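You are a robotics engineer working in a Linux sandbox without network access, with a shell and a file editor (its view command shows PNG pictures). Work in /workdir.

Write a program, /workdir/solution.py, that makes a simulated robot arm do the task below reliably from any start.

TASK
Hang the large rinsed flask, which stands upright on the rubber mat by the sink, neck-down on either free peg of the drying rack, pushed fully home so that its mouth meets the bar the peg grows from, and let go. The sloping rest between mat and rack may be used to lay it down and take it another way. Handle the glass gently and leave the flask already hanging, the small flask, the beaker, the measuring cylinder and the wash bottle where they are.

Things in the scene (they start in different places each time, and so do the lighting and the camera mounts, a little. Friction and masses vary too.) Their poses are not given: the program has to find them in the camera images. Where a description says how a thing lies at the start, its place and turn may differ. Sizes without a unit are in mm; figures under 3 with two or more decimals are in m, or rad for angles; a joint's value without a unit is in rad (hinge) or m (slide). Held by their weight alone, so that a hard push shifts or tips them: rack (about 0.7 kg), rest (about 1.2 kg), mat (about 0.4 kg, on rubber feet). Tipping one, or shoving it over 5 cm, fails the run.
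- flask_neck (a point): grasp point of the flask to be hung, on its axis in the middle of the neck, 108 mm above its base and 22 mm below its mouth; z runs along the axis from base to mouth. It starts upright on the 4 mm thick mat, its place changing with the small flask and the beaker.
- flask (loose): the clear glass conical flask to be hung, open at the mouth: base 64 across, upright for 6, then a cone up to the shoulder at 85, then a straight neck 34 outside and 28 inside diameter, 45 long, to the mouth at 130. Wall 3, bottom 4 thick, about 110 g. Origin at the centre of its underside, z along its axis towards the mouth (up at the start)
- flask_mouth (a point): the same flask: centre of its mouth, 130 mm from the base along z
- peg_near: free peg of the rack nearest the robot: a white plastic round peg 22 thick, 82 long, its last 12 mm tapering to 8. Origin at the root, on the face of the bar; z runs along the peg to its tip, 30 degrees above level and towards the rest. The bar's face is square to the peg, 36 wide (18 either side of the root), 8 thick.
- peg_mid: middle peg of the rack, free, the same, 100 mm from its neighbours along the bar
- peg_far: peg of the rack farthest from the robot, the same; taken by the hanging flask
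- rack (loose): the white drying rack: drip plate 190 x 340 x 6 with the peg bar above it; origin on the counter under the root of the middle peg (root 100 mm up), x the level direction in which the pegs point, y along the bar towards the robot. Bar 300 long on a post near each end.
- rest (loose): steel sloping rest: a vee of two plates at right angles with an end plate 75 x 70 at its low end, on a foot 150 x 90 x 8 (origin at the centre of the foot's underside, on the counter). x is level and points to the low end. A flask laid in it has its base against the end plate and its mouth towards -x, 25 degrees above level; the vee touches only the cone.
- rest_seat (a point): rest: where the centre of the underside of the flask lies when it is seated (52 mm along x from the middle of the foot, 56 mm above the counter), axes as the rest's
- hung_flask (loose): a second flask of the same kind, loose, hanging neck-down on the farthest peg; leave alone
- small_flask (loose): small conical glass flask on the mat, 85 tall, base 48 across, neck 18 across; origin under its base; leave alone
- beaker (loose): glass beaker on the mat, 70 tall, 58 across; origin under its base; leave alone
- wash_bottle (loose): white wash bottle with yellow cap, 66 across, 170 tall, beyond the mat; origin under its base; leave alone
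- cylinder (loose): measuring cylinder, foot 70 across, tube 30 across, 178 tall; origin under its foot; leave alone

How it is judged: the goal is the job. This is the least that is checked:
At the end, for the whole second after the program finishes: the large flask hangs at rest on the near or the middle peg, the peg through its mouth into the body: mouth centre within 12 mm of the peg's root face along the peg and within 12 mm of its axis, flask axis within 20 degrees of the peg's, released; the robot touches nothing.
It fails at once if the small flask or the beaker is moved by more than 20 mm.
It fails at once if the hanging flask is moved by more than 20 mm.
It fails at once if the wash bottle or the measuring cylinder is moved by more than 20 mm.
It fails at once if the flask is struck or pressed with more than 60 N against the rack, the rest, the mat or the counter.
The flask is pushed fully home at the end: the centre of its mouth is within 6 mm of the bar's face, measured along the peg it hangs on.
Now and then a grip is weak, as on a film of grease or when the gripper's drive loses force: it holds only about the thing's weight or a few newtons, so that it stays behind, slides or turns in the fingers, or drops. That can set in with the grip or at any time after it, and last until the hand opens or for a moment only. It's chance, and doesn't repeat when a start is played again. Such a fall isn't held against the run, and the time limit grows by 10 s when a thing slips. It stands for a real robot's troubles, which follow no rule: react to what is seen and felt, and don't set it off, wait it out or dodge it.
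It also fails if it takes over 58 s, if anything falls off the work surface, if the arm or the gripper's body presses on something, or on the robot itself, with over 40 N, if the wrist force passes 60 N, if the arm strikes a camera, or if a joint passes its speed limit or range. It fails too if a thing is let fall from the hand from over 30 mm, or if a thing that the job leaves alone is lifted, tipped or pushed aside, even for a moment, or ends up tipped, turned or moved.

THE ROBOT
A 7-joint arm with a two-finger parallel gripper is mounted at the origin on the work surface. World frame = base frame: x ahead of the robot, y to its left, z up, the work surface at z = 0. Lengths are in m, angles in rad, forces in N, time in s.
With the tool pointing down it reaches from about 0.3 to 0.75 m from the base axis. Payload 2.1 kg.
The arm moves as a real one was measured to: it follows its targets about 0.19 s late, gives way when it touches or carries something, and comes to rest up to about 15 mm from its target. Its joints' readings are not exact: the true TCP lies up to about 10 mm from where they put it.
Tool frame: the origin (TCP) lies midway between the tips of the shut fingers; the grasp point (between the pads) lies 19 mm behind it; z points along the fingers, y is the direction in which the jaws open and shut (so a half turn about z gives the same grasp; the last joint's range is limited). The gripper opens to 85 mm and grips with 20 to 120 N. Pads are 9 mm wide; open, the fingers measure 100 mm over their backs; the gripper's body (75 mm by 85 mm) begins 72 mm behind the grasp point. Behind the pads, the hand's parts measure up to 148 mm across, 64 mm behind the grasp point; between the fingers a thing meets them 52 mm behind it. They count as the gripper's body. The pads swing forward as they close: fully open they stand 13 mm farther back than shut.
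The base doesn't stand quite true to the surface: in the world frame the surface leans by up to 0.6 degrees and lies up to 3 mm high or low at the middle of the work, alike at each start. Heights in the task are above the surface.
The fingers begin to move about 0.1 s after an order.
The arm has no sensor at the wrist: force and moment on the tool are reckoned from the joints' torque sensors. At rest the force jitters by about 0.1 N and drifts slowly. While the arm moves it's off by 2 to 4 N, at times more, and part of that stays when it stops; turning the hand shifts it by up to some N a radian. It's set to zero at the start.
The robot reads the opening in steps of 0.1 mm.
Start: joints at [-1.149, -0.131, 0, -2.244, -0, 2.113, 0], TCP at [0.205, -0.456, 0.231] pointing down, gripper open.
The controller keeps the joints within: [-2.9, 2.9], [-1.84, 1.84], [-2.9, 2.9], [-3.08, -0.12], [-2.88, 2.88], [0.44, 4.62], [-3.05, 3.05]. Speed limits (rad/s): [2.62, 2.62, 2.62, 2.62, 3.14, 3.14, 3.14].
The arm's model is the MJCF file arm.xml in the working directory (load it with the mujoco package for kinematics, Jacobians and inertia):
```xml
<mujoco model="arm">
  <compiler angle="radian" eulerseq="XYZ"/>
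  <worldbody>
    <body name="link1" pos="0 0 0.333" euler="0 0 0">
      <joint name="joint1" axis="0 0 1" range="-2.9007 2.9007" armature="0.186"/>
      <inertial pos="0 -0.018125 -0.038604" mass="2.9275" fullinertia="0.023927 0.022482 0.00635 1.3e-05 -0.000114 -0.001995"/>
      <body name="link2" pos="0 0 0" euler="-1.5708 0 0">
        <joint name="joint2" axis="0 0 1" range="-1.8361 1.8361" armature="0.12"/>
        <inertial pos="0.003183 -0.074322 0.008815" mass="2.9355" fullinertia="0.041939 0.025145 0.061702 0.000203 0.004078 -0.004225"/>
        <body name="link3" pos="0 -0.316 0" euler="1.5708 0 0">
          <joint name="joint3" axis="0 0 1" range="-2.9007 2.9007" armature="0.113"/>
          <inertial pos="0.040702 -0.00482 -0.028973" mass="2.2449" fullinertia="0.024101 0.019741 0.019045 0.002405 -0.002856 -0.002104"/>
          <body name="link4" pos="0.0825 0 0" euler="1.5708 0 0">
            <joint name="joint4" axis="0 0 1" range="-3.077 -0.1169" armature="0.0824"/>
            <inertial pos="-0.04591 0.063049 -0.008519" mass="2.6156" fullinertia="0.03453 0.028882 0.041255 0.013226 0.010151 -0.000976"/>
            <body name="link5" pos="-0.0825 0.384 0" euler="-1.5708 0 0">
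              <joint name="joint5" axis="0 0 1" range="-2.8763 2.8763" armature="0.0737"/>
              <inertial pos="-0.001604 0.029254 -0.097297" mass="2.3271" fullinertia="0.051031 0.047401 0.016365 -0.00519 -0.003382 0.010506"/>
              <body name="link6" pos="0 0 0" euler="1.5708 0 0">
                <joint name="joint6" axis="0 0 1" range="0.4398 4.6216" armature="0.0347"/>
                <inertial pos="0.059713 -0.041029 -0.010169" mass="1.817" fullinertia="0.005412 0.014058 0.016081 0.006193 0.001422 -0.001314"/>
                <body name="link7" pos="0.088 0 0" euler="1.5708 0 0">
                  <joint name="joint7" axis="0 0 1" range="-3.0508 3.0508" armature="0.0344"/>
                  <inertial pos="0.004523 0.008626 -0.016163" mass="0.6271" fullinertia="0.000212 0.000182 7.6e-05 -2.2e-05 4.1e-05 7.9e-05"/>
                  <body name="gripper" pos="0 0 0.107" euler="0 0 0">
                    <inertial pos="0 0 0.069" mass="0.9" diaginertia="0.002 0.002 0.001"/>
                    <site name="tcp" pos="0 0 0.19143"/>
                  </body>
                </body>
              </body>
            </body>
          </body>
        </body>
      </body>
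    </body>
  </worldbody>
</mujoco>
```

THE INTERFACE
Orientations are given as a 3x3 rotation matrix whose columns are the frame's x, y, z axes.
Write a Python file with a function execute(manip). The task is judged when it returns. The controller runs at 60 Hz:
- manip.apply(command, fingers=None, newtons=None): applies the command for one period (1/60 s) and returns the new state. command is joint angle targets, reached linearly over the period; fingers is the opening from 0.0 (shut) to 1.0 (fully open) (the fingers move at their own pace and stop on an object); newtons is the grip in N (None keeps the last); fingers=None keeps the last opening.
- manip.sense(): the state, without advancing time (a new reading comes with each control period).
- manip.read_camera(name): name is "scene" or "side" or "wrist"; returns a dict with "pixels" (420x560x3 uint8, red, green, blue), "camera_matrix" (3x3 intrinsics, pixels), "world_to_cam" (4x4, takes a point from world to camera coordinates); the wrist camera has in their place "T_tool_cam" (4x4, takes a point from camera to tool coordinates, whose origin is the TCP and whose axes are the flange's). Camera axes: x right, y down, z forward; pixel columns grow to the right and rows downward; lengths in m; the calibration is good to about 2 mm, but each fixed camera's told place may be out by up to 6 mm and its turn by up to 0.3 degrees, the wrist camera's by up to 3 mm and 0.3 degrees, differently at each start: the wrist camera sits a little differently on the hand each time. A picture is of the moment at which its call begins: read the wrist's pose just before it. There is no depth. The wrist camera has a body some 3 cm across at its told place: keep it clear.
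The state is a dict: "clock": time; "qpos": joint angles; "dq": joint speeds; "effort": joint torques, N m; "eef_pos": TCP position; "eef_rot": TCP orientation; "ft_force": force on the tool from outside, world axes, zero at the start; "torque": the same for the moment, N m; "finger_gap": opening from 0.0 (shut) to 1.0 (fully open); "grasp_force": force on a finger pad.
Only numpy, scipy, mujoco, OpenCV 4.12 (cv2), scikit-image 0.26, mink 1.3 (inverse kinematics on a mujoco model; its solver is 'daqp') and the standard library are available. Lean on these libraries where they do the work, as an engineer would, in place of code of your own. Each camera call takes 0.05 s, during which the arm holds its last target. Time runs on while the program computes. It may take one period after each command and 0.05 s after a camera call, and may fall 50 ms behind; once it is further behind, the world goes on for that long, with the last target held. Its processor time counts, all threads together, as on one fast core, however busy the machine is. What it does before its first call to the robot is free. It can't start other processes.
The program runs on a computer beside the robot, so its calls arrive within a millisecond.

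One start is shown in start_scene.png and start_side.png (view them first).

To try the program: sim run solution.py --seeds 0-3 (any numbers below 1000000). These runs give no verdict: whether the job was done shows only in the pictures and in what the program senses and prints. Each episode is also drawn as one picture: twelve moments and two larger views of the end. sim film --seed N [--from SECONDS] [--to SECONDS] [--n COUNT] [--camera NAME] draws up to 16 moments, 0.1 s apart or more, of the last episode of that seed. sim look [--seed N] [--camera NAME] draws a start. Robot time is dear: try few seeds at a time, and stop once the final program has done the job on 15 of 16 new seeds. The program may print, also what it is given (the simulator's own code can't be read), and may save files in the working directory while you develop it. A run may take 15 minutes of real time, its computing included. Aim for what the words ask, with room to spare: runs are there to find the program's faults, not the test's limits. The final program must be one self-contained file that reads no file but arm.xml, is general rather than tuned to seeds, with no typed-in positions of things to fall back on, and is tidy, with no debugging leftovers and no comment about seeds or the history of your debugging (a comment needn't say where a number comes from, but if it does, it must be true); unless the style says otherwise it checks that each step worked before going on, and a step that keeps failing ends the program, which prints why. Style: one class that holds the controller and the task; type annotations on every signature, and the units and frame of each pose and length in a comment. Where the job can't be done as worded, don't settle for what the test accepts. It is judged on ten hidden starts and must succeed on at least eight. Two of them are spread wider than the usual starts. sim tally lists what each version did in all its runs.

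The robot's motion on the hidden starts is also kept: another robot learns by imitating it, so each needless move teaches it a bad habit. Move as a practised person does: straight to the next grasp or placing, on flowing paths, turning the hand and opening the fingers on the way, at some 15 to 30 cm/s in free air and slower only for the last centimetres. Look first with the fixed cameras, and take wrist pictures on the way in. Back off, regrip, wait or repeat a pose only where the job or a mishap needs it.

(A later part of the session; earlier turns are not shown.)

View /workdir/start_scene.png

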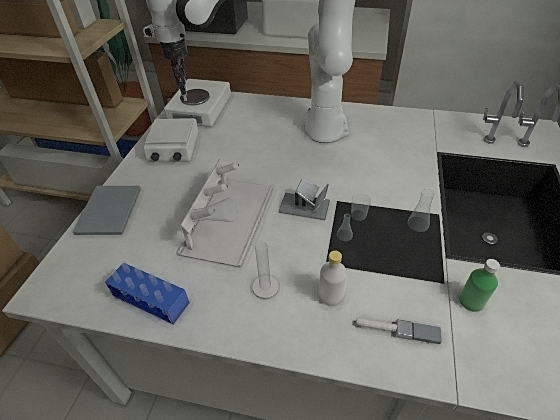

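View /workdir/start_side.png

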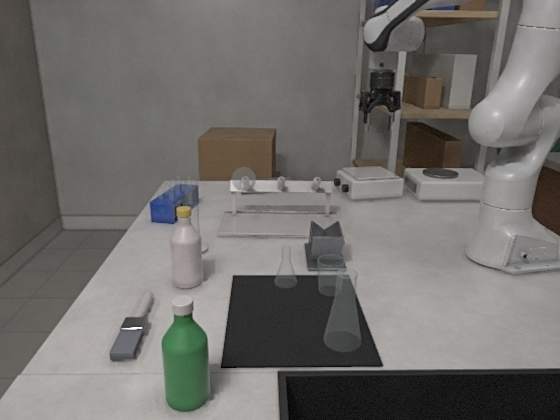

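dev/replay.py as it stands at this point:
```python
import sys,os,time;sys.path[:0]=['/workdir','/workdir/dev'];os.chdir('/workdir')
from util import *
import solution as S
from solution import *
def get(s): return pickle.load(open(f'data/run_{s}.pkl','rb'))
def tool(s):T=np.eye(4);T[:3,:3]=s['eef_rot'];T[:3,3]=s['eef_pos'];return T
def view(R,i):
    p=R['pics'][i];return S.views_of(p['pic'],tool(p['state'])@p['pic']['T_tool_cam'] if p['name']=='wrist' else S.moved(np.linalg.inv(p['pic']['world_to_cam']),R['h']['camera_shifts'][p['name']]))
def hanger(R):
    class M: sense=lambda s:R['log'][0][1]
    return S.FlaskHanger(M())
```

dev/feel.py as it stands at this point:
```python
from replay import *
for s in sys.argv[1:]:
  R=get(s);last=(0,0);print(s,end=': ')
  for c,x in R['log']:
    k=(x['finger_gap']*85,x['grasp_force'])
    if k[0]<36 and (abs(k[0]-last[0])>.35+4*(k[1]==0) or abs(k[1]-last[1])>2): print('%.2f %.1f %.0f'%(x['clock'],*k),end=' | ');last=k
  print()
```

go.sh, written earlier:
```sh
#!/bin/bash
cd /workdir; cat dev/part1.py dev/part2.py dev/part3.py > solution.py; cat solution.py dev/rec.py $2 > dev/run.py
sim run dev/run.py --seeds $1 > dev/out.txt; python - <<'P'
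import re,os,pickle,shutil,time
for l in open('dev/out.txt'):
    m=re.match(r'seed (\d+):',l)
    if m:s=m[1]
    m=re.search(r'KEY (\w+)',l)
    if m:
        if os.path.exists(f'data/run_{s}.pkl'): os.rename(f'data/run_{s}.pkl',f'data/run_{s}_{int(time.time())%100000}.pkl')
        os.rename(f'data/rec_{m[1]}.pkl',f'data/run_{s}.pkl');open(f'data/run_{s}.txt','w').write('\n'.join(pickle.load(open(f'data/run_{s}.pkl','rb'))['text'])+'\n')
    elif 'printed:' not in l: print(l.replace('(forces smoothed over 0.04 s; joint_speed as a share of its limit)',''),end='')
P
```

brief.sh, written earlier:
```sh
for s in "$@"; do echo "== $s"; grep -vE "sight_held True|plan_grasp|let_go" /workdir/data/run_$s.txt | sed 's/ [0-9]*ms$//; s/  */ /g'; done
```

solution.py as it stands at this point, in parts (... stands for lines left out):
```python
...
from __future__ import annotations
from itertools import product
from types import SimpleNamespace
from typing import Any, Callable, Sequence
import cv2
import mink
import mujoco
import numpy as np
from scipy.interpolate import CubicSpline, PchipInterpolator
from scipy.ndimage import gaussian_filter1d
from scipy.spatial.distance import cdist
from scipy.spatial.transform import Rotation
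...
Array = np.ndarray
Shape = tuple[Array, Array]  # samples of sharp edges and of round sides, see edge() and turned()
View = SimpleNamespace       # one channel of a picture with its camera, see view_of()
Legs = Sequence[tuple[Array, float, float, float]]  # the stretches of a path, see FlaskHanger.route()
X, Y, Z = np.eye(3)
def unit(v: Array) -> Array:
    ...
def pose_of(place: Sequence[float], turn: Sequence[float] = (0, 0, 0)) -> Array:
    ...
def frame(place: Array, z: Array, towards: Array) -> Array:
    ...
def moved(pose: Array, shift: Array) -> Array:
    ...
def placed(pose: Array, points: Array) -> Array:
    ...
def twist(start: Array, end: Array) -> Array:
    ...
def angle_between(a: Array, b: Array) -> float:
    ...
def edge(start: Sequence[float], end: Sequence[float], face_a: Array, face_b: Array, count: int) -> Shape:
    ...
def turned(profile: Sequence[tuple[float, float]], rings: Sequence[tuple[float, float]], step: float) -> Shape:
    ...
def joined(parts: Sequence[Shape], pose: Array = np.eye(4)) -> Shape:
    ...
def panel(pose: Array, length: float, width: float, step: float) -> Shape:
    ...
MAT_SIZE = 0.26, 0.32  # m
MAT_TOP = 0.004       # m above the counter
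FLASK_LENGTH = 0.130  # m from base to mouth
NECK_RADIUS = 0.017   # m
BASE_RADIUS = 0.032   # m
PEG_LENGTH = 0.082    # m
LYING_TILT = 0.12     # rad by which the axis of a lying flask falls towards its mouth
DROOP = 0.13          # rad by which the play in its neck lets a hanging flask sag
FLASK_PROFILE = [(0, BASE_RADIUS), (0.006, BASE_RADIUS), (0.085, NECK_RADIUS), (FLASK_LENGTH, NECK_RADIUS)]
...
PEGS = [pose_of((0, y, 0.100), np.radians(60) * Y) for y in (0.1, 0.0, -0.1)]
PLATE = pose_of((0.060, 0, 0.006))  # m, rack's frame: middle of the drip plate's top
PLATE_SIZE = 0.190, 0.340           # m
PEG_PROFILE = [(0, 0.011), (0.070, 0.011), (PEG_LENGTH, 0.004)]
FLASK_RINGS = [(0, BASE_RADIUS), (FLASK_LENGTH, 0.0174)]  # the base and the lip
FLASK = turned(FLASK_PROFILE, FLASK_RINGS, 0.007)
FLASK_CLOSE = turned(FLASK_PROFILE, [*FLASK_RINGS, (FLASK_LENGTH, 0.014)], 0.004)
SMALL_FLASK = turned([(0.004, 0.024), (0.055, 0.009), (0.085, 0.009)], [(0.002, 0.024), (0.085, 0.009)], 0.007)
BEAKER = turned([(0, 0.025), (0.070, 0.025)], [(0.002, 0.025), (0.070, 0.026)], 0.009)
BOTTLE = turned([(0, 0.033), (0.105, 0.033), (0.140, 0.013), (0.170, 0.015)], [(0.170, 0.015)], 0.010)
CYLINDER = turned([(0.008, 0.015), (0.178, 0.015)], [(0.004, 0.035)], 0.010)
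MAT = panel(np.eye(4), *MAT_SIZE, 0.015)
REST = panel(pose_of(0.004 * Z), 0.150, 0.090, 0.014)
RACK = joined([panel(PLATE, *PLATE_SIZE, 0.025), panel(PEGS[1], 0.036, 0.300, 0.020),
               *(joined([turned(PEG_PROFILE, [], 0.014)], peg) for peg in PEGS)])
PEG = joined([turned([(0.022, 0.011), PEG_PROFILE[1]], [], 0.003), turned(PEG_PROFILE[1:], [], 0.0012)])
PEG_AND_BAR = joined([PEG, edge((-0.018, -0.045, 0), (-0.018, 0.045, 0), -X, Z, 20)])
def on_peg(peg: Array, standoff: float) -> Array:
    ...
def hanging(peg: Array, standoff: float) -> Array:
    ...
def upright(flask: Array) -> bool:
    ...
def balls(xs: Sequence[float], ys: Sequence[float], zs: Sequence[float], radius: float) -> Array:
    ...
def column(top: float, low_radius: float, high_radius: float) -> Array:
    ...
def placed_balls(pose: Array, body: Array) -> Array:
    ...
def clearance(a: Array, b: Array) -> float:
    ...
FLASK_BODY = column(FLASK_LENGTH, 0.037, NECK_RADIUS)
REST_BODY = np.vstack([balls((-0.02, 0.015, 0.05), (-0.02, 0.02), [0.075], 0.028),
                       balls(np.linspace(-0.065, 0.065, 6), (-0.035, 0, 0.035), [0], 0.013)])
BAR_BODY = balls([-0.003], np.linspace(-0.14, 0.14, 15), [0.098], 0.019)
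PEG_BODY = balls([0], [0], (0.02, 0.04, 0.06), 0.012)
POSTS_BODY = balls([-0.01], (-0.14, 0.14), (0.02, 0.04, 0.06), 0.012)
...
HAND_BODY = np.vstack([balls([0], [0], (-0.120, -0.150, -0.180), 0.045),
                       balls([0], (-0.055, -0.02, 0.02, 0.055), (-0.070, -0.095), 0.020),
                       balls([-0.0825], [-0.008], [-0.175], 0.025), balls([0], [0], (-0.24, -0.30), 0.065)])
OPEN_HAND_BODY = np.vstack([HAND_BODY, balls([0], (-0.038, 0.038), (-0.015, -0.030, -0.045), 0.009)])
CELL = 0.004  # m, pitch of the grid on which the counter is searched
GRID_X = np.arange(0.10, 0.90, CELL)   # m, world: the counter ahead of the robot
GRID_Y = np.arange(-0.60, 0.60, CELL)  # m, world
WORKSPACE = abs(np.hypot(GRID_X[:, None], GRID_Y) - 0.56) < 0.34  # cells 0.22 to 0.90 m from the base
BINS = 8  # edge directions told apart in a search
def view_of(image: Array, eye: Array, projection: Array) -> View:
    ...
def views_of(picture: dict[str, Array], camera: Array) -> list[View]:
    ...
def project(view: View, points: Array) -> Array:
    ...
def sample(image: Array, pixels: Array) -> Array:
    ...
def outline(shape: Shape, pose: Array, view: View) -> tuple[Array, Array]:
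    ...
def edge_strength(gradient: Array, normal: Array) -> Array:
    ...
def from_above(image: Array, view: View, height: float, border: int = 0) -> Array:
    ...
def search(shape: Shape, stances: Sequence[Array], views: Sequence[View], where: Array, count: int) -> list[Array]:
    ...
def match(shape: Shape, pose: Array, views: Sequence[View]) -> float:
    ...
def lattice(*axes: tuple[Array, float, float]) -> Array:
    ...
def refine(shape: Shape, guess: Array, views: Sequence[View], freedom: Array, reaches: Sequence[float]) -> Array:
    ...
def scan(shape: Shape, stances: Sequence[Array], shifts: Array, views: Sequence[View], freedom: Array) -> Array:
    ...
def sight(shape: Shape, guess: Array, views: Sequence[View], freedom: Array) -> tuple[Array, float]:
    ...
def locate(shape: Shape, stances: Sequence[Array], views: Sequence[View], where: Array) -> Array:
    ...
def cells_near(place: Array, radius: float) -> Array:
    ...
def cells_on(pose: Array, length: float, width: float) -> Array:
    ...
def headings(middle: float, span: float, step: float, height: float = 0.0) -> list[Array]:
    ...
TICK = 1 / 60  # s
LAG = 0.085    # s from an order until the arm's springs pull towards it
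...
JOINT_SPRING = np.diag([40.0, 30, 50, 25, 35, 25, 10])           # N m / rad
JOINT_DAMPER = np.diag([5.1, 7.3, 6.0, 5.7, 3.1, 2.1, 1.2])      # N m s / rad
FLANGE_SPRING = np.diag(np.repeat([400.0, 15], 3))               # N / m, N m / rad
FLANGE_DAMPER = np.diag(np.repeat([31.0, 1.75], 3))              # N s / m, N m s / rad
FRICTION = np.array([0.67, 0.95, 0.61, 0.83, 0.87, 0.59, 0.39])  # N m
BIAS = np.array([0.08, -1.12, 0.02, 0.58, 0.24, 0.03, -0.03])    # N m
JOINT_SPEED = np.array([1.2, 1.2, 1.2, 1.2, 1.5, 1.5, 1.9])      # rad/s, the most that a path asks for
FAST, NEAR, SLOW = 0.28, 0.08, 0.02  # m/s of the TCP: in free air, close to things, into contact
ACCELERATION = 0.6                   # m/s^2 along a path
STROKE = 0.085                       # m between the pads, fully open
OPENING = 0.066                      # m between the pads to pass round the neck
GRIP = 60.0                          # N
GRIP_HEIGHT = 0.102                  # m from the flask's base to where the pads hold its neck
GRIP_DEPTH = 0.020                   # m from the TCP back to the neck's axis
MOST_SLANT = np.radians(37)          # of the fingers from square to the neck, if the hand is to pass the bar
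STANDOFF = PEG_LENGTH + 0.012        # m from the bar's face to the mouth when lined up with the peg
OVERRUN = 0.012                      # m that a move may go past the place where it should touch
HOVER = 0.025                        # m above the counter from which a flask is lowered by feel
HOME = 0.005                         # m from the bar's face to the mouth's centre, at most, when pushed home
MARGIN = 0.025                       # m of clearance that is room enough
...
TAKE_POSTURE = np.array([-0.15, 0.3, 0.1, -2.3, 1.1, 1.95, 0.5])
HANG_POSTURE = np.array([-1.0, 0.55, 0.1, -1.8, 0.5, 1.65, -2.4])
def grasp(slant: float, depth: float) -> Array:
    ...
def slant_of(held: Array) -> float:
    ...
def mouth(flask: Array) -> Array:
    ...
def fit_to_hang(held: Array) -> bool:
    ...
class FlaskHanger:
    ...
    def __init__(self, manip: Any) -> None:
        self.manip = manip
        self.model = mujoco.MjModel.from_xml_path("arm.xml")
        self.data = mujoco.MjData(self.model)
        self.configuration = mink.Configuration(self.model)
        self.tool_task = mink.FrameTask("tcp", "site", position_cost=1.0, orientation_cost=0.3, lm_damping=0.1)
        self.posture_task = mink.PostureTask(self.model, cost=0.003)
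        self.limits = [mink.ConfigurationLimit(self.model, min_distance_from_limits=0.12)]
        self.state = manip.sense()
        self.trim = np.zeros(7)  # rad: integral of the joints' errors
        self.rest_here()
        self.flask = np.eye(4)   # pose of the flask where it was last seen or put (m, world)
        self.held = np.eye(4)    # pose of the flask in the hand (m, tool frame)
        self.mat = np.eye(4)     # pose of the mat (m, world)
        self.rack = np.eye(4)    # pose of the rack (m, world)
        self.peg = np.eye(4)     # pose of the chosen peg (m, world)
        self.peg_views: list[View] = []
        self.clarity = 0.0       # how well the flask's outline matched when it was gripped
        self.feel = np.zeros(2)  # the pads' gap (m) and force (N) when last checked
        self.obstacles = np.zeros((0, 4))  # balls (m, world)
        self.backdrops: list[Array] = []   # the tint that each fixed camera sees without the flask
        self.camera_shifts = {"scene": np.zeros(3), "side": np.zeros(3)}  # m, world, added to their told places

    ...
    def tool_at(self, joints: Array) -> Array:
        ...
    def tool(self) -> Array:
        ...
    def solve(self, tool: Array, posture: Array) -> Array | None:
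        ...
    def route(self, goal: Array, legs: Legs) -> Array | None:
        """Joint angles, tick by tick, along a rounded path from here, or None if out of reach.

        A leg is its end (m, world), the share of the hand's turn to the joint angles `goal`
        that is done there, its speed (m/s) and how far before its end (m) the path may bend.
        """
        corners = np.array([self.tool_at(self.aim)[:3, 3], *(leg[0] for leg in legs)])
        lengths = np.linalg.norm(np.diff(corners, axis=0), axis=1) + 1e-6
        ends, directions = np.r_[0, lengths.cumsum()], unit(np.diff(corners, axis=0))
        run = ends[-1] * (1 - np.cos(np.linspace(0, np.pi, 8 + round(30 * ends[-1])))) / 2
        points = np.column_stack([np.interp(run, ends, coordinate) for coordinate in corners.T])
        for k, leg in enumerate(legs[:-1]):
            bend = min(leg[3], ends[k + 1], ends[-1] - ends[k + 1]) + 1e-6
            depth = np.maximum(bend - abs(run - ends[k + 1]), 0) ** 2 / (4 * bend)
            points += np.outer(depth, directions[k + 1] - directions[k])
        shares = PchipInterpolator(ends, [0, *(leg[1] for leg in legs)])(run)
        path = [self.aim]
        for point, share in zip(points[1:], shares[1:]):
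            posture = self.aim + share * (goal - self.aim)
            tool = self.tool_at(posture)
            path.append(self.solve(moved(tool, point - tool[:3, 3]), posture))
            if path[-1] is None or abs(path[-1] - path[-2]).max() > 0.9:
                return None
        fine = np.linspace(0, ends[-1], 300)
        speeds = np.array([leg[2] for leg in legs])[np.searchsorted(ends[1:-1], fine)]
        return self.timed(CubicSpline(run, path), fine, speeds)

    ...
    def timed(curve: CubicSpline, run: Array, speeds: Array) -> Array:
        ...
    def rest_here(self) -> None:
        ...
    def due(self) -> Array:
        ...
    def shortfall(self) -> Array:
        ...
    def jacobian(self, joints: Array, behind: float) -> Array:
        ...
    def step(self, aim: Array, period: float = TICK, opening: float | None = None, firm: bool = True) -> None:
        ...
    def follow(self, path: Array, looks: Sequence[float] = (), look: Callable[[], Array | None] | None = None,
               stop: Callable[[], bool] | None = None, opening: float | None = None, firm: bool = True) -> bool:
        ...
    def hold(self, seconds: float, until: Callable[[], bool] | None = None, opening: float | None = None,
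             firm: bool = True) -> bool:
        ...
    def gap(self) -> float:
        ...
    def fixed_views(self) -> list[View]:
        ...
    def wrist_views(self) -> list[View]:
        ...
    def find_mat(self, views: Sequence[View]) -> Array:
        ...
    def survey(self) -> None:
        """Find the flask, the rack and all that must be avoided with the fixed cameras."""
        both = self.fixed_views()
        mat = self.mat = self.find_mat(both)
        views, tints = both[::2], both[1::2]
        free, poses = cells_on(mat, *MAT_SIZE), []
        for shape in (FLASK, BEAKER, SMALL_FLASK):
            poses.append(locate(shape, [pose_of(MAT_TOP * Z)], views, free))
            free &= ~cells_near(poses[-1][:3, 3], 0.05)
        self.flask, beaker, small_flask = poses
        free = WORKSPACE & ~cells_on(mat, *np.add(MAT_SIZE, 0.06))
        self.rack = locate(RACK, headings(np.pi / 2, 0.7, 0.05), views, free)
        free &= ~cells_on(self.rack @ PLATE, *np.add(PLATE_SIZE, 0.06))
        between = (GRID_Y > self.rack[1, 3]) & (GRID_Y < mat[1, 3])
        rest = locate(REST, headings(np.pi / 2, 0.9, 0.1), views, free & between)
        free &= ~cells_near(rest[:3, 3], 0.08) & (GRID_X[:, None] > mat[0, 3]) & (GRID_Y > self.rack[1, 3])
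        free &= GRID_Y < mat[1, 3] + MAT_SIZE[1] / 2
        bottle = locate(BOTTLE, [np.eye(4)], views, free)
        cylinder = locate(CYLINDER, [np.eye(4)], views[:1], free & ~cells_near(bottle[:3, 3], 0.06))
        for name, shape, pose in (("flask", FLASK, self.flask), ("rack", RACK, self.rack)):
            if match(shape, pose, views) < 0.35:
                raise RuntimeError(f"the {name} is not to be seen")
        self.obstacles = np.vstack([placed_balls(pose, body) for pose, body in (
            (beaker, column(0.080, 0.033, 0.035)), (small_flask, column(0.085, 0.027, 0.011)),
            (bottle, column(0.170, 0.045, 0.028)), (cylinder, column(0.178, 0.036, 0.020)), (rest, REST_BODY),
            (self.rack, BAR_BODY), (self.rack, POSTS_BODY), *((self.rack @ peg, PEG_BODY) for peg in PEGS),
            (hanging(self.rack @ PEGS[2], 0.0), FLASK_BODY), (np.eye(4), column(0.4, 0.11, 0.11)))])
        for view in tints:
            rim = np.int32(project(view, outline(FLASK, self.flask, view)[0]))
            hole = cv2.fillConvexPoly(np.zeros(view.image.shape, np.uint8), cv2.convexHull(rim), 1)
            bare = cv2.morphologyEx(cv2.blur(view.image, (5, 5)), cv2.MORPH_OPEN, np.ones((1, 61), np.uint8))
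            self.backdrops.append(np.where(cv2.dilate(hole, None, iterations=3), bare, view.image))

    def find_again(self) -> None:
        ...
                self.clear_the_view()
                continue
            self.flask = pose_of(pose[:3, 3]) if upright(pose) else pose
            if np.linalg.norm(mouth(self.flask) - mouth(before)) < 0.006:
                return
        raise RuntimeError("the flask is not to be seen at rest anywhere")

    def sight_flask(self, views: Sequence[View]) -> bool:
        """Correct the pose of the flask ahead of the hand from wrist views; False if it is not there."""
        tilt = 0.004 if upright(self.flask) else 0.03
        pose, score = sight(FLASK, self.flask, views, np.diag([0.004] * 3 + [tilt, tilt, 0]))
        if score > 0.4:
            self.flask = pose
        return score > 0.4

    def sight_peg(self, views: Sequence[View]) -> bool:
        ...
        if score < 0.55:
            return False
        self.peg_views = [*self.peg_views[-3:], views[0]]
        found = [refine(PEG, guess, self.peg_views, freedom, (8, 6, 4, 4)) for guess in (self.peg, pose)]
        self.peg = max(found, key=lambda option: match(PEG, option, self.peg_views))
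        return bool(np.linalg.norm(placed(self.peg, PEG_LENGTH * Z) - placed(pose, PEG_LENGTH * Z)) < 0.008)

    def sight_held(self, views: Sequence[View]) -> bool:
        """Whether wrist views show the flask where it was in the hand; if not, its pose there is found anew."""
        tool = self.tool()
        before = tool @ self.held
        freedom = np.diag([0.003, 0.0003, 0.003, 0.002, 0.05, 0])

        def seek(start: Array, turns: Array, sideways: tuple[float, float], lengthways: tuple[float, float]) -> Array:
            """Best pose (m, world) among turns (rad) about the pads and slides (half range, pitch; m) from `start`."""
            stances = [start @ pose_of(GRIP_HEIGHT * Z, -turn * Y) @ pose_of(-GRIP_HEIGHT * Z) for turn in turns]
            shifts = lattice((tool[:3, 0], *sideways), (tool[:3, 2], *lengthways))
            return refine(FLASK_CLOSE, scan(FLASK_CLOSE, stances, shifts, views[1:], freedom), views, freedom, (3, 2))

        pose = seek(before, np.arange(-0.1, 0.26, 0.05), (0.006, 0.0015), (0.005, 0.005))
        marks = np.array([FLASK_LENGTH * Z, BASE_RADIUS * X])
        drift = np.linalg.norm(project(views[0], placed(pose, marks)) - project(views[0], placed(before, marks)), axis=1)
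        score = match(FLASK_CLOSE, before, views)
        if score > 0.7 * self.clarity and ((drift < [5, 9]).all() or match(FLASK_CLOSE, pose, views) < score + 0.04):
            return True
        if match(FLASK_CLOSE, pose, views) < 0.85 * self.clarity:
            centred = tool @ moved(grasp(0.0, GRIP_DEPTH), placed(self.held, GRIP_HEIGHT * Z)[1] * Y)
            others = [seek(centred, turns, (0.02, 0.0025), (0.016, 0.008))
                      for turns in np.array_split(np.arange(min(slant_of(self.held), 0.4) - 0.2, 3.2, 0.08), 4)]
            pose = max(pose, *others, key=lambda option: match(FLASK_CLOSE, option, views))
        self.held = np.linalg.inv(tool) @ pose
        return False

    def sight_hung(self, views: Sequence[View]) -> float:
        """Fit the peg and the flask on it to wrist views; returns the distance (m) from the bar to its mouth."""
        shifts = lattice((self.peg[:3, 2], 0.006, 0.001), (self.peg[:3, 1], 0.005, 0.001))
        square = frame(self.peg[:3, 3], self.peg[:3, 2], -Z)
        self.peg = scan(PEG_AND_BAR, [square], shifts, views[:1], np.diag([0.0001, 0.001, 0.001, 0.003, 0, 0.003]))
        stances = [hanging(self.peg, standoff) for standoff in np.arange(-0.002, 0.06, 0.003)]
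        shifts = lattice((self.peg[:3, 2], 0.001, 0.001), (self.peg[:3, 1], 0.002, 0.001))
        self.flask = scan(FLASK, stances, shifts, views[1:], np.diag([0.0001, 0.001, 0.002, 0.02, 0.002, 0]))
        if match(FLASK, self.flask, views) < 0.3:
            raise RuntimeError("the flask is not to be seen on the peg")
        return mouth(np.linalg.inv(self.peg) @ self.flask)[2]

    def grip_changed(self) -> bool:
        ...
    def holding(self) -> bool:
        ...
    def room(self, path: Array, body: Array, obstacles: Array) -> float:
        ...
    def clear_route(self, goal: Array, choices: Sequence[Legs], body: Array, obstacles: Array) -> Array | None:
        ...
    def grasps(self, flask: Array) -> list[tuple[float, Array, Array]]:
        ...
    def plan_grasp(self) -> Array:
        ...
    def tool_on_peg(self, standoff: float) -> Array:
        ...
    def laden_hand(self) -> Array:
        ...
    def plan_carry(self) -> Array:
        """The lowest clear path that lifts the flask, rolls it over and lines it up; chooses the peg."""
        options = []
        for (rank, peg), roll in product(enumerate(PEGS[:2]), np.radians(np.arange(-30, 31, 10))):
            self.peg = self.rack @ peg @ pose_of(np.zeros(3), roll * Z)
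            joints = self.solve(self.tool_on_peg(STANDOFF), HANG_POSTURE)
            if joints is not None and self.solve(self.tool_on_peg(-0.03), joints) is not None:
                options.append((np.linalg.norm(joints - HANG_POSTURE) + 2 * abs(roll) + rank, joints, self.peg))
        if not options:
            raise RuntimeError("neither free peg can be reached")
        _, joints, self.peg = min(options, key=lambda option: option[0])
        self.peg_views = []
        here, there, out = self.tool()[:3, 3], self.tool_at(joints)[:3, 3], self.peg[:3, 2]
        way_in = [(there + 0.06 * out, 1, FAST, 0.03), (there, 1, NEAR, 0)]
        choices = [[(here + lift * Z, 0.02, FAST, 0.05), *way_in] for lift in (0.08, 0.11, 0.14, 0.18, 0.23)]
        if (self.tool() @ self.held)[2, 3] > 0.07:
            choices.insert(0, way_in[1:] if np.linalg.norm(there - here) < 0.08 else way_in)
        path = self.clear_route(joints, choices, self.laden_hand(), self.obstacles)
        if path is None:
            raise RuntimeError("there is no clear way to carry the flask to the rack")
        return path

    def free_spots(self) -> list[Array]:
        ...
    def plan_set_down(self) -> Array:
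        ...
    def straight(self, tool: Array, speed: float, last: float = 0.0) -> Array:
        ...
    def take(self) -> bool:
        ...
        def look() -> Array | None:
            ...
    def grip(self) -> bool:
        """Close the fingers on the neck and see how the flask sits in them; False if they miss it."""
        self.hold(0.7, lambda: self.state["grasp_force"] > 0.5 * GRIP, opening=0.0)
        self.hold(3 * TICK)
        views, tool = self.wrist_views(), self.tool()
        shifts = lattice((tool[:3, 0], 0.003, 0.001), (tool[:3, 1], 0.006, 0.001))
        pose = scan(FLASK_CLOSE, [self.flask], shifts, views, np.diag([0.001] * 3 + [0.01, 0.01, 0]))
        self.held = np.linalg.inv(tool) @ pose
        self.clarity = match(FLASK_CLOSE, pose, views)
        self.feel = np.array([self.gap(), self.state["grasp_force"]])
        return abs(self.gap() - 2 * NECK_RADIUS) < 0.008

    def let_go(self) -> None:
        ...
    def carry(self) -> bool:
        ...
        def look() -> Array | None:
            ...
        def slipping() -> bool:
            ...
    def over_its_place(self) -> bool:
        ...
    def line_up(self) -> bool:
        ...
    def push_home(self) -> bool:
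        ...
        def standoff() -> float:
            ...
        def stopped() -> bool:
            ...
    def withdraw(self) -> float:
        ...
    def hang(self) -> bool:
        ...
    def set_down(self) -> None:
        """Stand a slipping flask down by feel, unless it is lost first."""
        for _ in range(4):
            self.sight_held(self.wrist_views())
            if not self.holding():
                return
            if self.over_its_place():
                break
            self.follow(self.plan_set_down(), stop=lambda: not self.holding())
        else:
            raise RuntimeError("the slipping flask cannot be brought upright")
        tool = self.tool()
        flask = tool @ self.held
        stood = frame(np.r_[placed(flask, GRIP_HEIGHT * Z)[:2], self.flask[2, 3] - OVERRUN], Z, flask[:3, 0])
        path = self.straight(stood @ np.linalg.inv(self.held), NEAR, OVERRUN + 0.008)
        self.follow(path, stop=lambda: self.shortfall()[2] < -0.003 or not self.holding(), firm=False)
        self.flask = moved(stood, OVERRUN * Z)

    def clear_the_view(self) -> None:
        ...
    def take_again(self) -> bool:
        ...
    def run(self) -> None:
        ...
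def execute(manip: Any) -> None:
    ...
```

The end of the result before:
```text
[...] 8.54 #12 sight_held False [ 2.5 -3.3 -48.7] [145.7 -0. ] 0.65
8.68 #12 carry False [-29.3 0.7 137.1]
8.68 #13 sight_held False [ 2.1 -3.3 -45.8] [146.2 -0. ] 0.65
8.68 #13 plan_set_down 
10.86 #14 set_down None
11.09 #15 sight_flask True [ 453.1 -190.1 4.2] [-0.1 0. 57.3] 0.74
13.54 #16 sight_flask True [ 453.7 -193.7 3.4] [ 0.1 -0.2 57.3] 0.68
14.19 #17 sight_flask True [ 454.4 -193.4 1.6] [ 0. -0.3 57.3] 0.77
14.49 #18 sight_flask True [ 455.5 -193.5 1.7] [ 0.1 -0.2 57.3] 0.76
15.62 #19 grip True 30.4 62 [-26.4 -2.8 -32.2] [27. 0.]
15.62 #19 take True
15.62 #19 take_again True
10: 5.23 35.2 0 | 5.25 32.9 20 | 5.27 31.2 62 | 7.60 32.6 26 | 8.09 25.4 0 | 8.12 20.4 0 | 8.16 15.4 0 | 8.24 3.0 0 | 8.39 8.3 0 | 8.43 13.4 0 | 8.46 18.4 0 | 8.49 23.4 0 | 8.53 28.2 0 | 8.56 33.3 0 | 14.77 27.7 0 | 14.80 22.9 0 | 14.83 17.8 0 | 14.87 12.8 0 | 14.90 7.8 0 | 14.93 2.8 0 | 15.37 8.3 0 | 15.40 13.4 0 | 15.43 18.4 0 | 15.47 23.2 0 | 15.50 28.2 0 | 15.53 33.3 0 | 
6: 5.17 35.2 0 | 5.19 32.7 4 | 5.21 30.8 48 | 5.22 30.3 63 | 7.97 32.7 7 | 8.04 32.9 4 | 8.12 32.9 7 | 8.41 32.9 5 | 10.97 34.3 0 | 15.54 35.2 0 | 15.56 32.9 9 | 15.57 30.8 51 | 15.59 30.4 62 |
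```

```bash
cd /workdir/dev; cp ../data/run_10.pkl ../data/run_drop2.pkl; cp ../data/run_6.pkl ../data/run_swing2.pkl; python -c "
from replay import *
R=get('drop2');ims=[]
print([(i,round(p['state']['clock'],1)) for i,p in enumerate(R['pics']) if p['name']=='scene'])
for k in (0,1):
 for i in (14,28,39):
  d=view(R,i+k)[1].image-view(R,k)[1].image;ims.append(np.uint8(np.repeat((100+d*2).clip(0,255)[...,None],3,2))[60:380])
ims+=[R['pics'][i]['pic']['pixels'][60:380] for i in (28,29,31)]
montage(ims,3)"
```

View /workdir/pics/z.png

```text
[(0, 0.0), (14, 8.7), (16, 9.1), (18, 9.5), (20, 9.9), (22, 10.2), (24, 10.5), (26, 10.8), (28, 11.2), (35, 15.7), (37, 16.1), (39, 16.4), (45, 21.2), (47, 21.6)]
```

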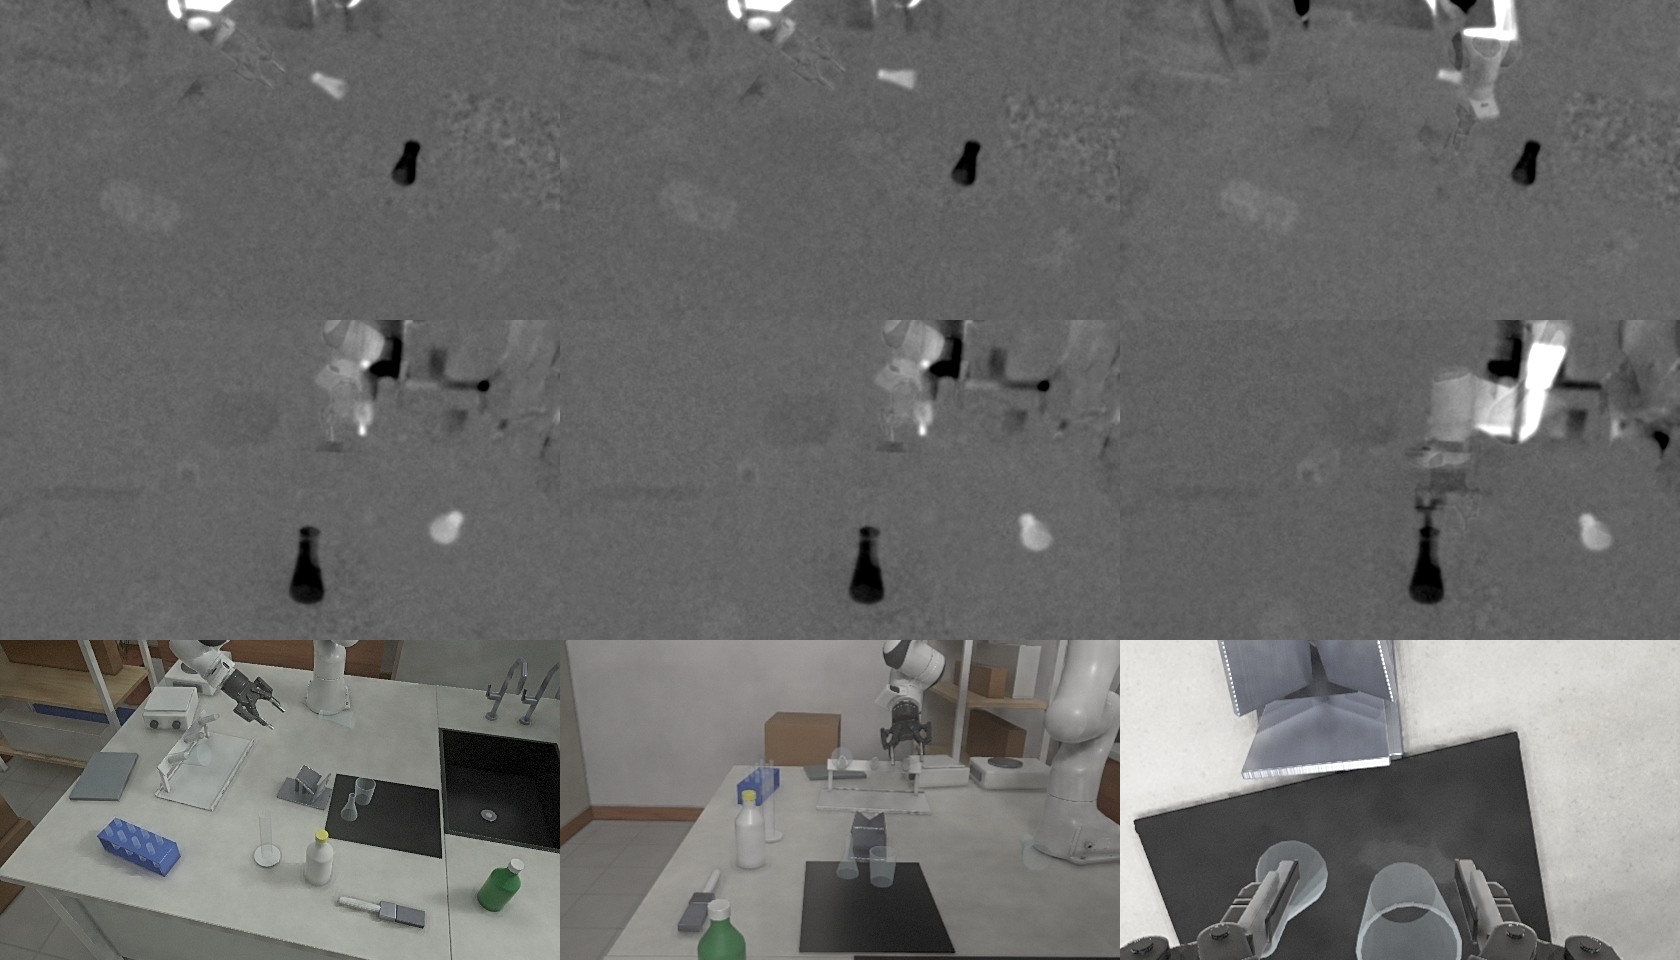

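```bash
cd /workdir/dev; python - <<'E'
def between(s,a,b,new): i=s.index(a);j=s.index(b,i);return s[:i]+new+s[j:]
s=open('part3.py').read()
a=s.index('    def sight_held');b=s.index('    def sight_hung')
t=s[a:b].replace("tool = self.tool()","tool, tint = self.tool(), views[1:]").replace("shifts, views[1:], freedom","shifts, tint, freedom").replace(", views)",", tint)").replace("0.7 * self","0.72 * self").replace("0.85 * self","0.88 * self")
t=t.replace("        drift = np.linalg.norm(project(views[0], placed(pose, marks)) - project(views[0], placed(before, marks)), axis=1)","        drift = np.linalg.norm(project(tint[0], placed(pose, marks)) - project(tint[0], placed(before, marks)), axis=1)")
s=s[:a]+t+s[b:]
s=s.replace("self.clarity = match(FLASK_CLOSE, pose, views)","self.clarity = match(FLASK_CLOSE, pose, views[1:])")
s=s.replace("        views, tints = both[::2], both[1::2]\n","        views, self.first_tints = both[::2], [view.image for view in both[1::2]]\n")
s=between(s,"        for view in tints:","    def sight_flask",'''
    def spot_flask(self) -> Array | None:
        """The pose (m, world) of a lost flask if both fixed cameras show it: where it last stood, or as new glass."""
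        both = self.fixed_views()
        freedom = np.diag([0.006] * 3 + [0.08, 0.08, 0])
        pose = refine(FLASK, self.flask, both, freedom, (6, 4, 3, 2))
        if min(match(FLASK, pose, both[:2]), match(FLASK, pose, both[2:])) > 0.55:
            return pose
        gains = [view_of(4 * np.logaddexp((view.image - first) / 4, 0), view.eye, view.projection)
                 for view, first in zip(both[1::2], self.first_tints)]
        lying = pose_of((-FLASK_LENGTH / 2, 0, BASE_RADIUS), (np.pi / 2 + LYING_TILT) * Y)
        counter = cells_near(np.zeros(3), 0.9)
        guesses = [*search(FLASK, [pose_of(MAT_TOP / 2 * Z)], gains, counter, 2),
                   *search(FLASK, [turn @ lying for turn in headings(0, np.pi, 0.15, MAT_TOP / 2)], gains, counter, 6)]
        found = [refine(FLASK, guess, gains, freedom, (5, 4, 3, 2)) for guess in guesses]
        scores = [min(match(FLASK, pose, [view]) for view in gains) for pose in found]
        return found[np.argmax(scores)] if max(scores) > 0.27 else None

    def find_again(self) -> None:
        """Find a flask that was lost, standing or lying, once it has stopped rolling."""
        for _ in range(20):
            pose = self.spot_flask()
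            if pose is None:
                self.clear_the_view()
                continue
            before, self.flask = self.flask, pose_of(pose[:3, 3]) if upright(pose) else pose
            if np.linalg.norm(self.flask[:3, 3] - before[:3, 3]) < 0.003:
                return
        raise RuntimeError("the flask is not to be seen at rest anywhere")

''')
s=s.replace("score > 0.4:","score > 0.47:").replace("return score > 0.4\n","return score > 0.47\n")
s=s.replace('''        choices = [[(here + lift * Z, 0.02, FAST, 0.05), *way_in] for lift in (0.08, 0.11, 0.14, 0.18, 0.23)]
''','''        choices = [[(here + lift * Z, share, FAST, 0.05), *way_in]
                   for lift, share in product((0.08, 0.11, 0.14, 0.18, 0.23), (0.02, 0.4))]
''')
open('part3.py','w').write(s)
s=open('part2.py').read()
s=s.replace("self.backdrops: list[Array] = []   # the tint that each fixed camera sees without the flask","self.first_tints: list[Array] = []  # what each fixed camera saw at the start")
s=s.replace("        run = ends[-1] * (1 - np.cos(np.linspace(0, np.pi, 8 + round(30 * ends[-1])))) / 2\n","        count = round(8 + 30 * ends[-1] + 6 * abs(goal - self.aim).max())\n        run = ends[-1] * (1 - np.cos(np.linspace(0, np.pi, count))) / 2\n")
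open('part2.py','w').write(s)
E
cat part?.py > ../solution.py; OMP_NUM_THREADS=1 python -c "
from replay import *
for s,ii in (('drop2',(14,16,20,28,35,39,45)),('drop',(14,16)),('swing',(16,20)),('2',(18,)),('4',(18,))):
  R=get(s);h=hanger(R);h.__dict__.update(R['h']);h.first_tints=[view(R,k)[1].image for k in (0,1)];h.flask=R['pics'][4]['after']['flask']
  for i in ii:
    h.fixed_views=lambda:view(R,i)+view(R,i+1);p=h.spot_flask();print(s,i,None if p is None else (p[:3,3],p[:3,2]))
R=get('swing2');h=hanger(R);h.__dict__.update(R['h']);h.state=R['log'][-1][1];P=h.plan_carry();print(len(P),h.room(P,h.laden_hand(),h.obstacles),abs(np.diff(P,axis=0)).max(0)*60,abs(np.diff(P,2,axis=0)).max(0)*3600)
"; ./go.sh 11-18; bash brief.sh $(seq 11 18) | grep -E "==|False|grip|push|withdraw|set_d|again"; python feel.py $(seq 11 18) | sed -E 's/[0-9.]+ 3[3-5].[0-9] [01] \| //g'
```

```text
drop2 14 (array([0.1894, 0.088 , 0.0298]), array([-0.5928, -0.7946, -0.1312]))
drop2 16 (array([0.1443, 0.1118, 0.0306]), array([-0.4141, -0.8979, -0.1491]))
drop2 20 (array([0.1146, 0.1157, 0.0285]), array([-0.2401, -0.9594, -0.1481]))
drop2 28 (array([0.1162, 0.1156, 0.0285]), array([-0.2487, -0.958 , -0.1428]))
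drop2 35 (array([0.1285, 0.0964, 0.0344]), array([-0.3891, -0.8947, -0.2194]))
drop2 39 (array([0.1307, 0.0998, 0.0336]), array([-0.3839, -0.9007, -0.2034]))
drop2 45 (array([0.1161, 0.1163, 0.0287]), array([-0.2419, -0.9599, -0.1416]))
drop 14 (array([ 0.3093, -0.0075,  0.0323]), array([-0.9875, -0.0825, -0.1341]))
drop 16 (array([ 0.3089, -0.0077,  0.0327]), array([-0.9876, -0.0752, -0.1378]))
swing 16 None
swing 20 (array([ 0.4565, -0.2053,  0.0307]), array([-0.2986,  0.9513, -0.0763]))
2 18 (array([ 0.2185, -0.2068,  0.0299]), array([-0.2091,  0.9722, -0.1057]))
4 18 None
199 0.016902481064513256 [0.3648 0.5188 0.3495 0.3865 0.5198 0.4703 2.0099] [ 3.3494  4.9896  2.8835  4.6651  3.4085  4.8188 23.9434]
seed 11: ran (13.75 s, 0.32 s of it while the program computed)
  peaks : {'wrist_N': 2.73, 'joint_speed': 0.61}
    The flask hangs on the peg, against the bar.
seed 12: ran (14.36 s, 0.36 s of it while the program computed)
  peaks : {'wrist_N': 2.47, 'joint_speed': 0.64}
    The flask hangs on the peg, against the bar.
seed 13: ran (19.63 s, 0.48 s of it while the program computed)
  peaks : {'wrist_N': 5.96, 'joint_speed': 0.64}
    Stopped: the flask cannot be lined up with the peg
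seed 14: ran (13.54 s, 0.34 s of it while the program computed)
  peaks : {'wrist_N': 3.12, 'joint_speed': 0.65}
    The flask hangs on the peg, against the bar.
seed 15: ran (17.36 s, 0.39 s of it while the program computed)
  peaks : {'wrist_N': 2.37, 'joint_speed': 0.64}
    The flask hangs on the peg, against the bar.
seed 16: ran (14.31 s, 0.38 s of it while the program computed)
  peaks : {'wrist_N': 2.63, 'joint_speed': 0.63}
    The flask hangs on the peg, against the bar.
seed 17: ran (13.47 s, 0.39 s of it while the program computed)
  peaks : {'wrist_N': 2.43, 'joint_speed': 0.64}
    The flask hangs on the peg, against the bar.
seed 18: ran (13.35 s, 0.32 s of it while the program computed)
  peaks : {'wrist_N': 2.9, 'joint_speed': 0.64}
    The flask hangs on the peg, against the bar.
seed 11 drawn, picture: /workdir/pics/film_40_11.png
seed 12 drawn, picture: /workdir/pics/film_40_12.png
seed 13 drawn, picture: /workdir/pics/film_40_13.png
seed 14 drawn, picture: /workdir/pics/film_40_14.png
seed 15 drawn, picture: /workdir/pics/film_40_15.png
seed 16 drawn, picture: /workdir/pics/film_40_16.png
seed 17 drawn, picture: /workdir/pics/film_40_17.png
seed 18 drawn, picture: /workdir/pics/film_40_18.png
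8 run
== 11
5.05 #5 grip True 30.7 61 [-27.1 -3.9 -32.4] [26.6 -0.9]
11.25 #13 push_home True [-0.2 -0.1 -1.3]
12.40 #14 withdraw 1.8
== 12
5.38 #5 grip True 31.1 60 [-27.9 -2.2 -29.8] [21.3 -0.4]
8.12 #10 sight_held False [-28. -2.2 -31.5] [23.6 -0.2] 0.58
11.86 #14 push_home True [-0.3 -0.5 -4.4]
13.01 #15 withdraw 2.8
== 13
5.37 #5 grip True 30.4 62 [-28.2 -4.4 -29.5] [21.4 -1.3]
5.58 #5 carry False [286. -24.8 576. ]
6.63 #6 set_down None
8.75 #10 grip True 30.3 63 [-27.4 -4.4 -28.7] [21.3 -1.4]
8.75 #10 take_again True
14.07 #18 push_home False [-1.5 -0.5 28.6]
15.33 #19 sight_held False [-16.4 -4.2 -25.3] [35.9 -1.2] 0.47
15.33 #19 sight_peg False [ 357.3 -206. 142.4] [85.5 30.1] 0.36
15.94 #20 sight_peg False [ 357.5 -205.3 142.3] [85.3 30.1] 0.34
17.19 #22 sight_peg False [ 356.7 -196.8 142. ] [84.1 30.1] 0.82
17.73 #23 sight_held False [-16.2 -4. -24.9] [35.9 -1.1] 0.46
== 14
5.12 #5 grip True 30.6 62 [-27.7 -3.2 -29.3] [21.3 -0.6]
11.04 #12 push_home True [-0.2 -0.5 -2.5]
12.19 #13 withdraw 1.4
== 15
5.17 #5 grip True 30.8 60 [-27.7 0.8 -28.9] [21.1 0.3]
11.61 #13 push_home True [-0.1 -0.8 -1.7]
12.76 #14 withdraw 5.1
14.44 #15 grip True 31.1 60 [-25.3 1.3 -31.3] [25.5 0. ]
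14.88 #15 push_home True [-1.7 -2.1 3.8]
16.01 #16 withdraw 3.1
== 16
5.53 #5 grip True 30.7 60 [-27.5 -1.8 -29.8] [21.5 -0.4]
11.81 #14 push_home True [ 0.1 -0.3 -0.4]
12.96 #15 withdraw 0.9
== 17
4.94 #5 grip True 30.6 61 [-27.7 -2. -29.7] [21.5 -0.3]
10.97 #13 push_home True [ 0.2 -0.1 -0.9]
12.12 #14 withdraw 0.2
== 18
4.82 #5 grip True 30.7 60 [-28. -3.1 -29.7] [21.3 -0.9]
10.85 #12 push_home True [ 0.4 -0.5 -1.9]
12.00 #13 withdraw 2.5
11: 4.98 32.9 9 | 5.00 30.9 54 | 5.02 30.7 61 | 11.37 32.1 24 | 
12: 5.31 32.9 19 | 5.33 31.1 60 | 11.97 32.5 28 | 
13: 5.30 32.7 7 | 5.32 30.8 50 | 5.33 30.4 62 | 5.48 30.4 60 | 5.55 30.8 51 | 5.57 32.0 23 | 5.65 32.1 21 | 8.68 32.7 3 | 8.70 30.8 49 | 8.72 30.3 63 | 13.67 30.3 61 | 13.68 31.6 32 | 13.70 30.0 68 | 
14: 5.06 32.9 10 | 5.08 30.8 52 | 5.09 30.6 62 | 11.16 32.0 27 | 
15: 5.11 32.9 15 | 5.12 30.9 56 | 5.14 30.8 60 | 11.72 32.2 27 | 14.38 32.9 16 | 14.39 31.1 61 | 14.99 32.5 24 | 
16: 5.46 32.9 13 | 5.47 30.9 54 | 5.49 30.7 61 | 11.93 32.1 28 | 
17: 4.88 32.9 11 | 4.89 30.9 53 | 4.91 30.6 61 | 11.09 32.1 27 | 
18: 4.75 32.9 15 | 4.77 30.9 55 | 4.78 30.7 60 | 10.97 32.2 29 |
```

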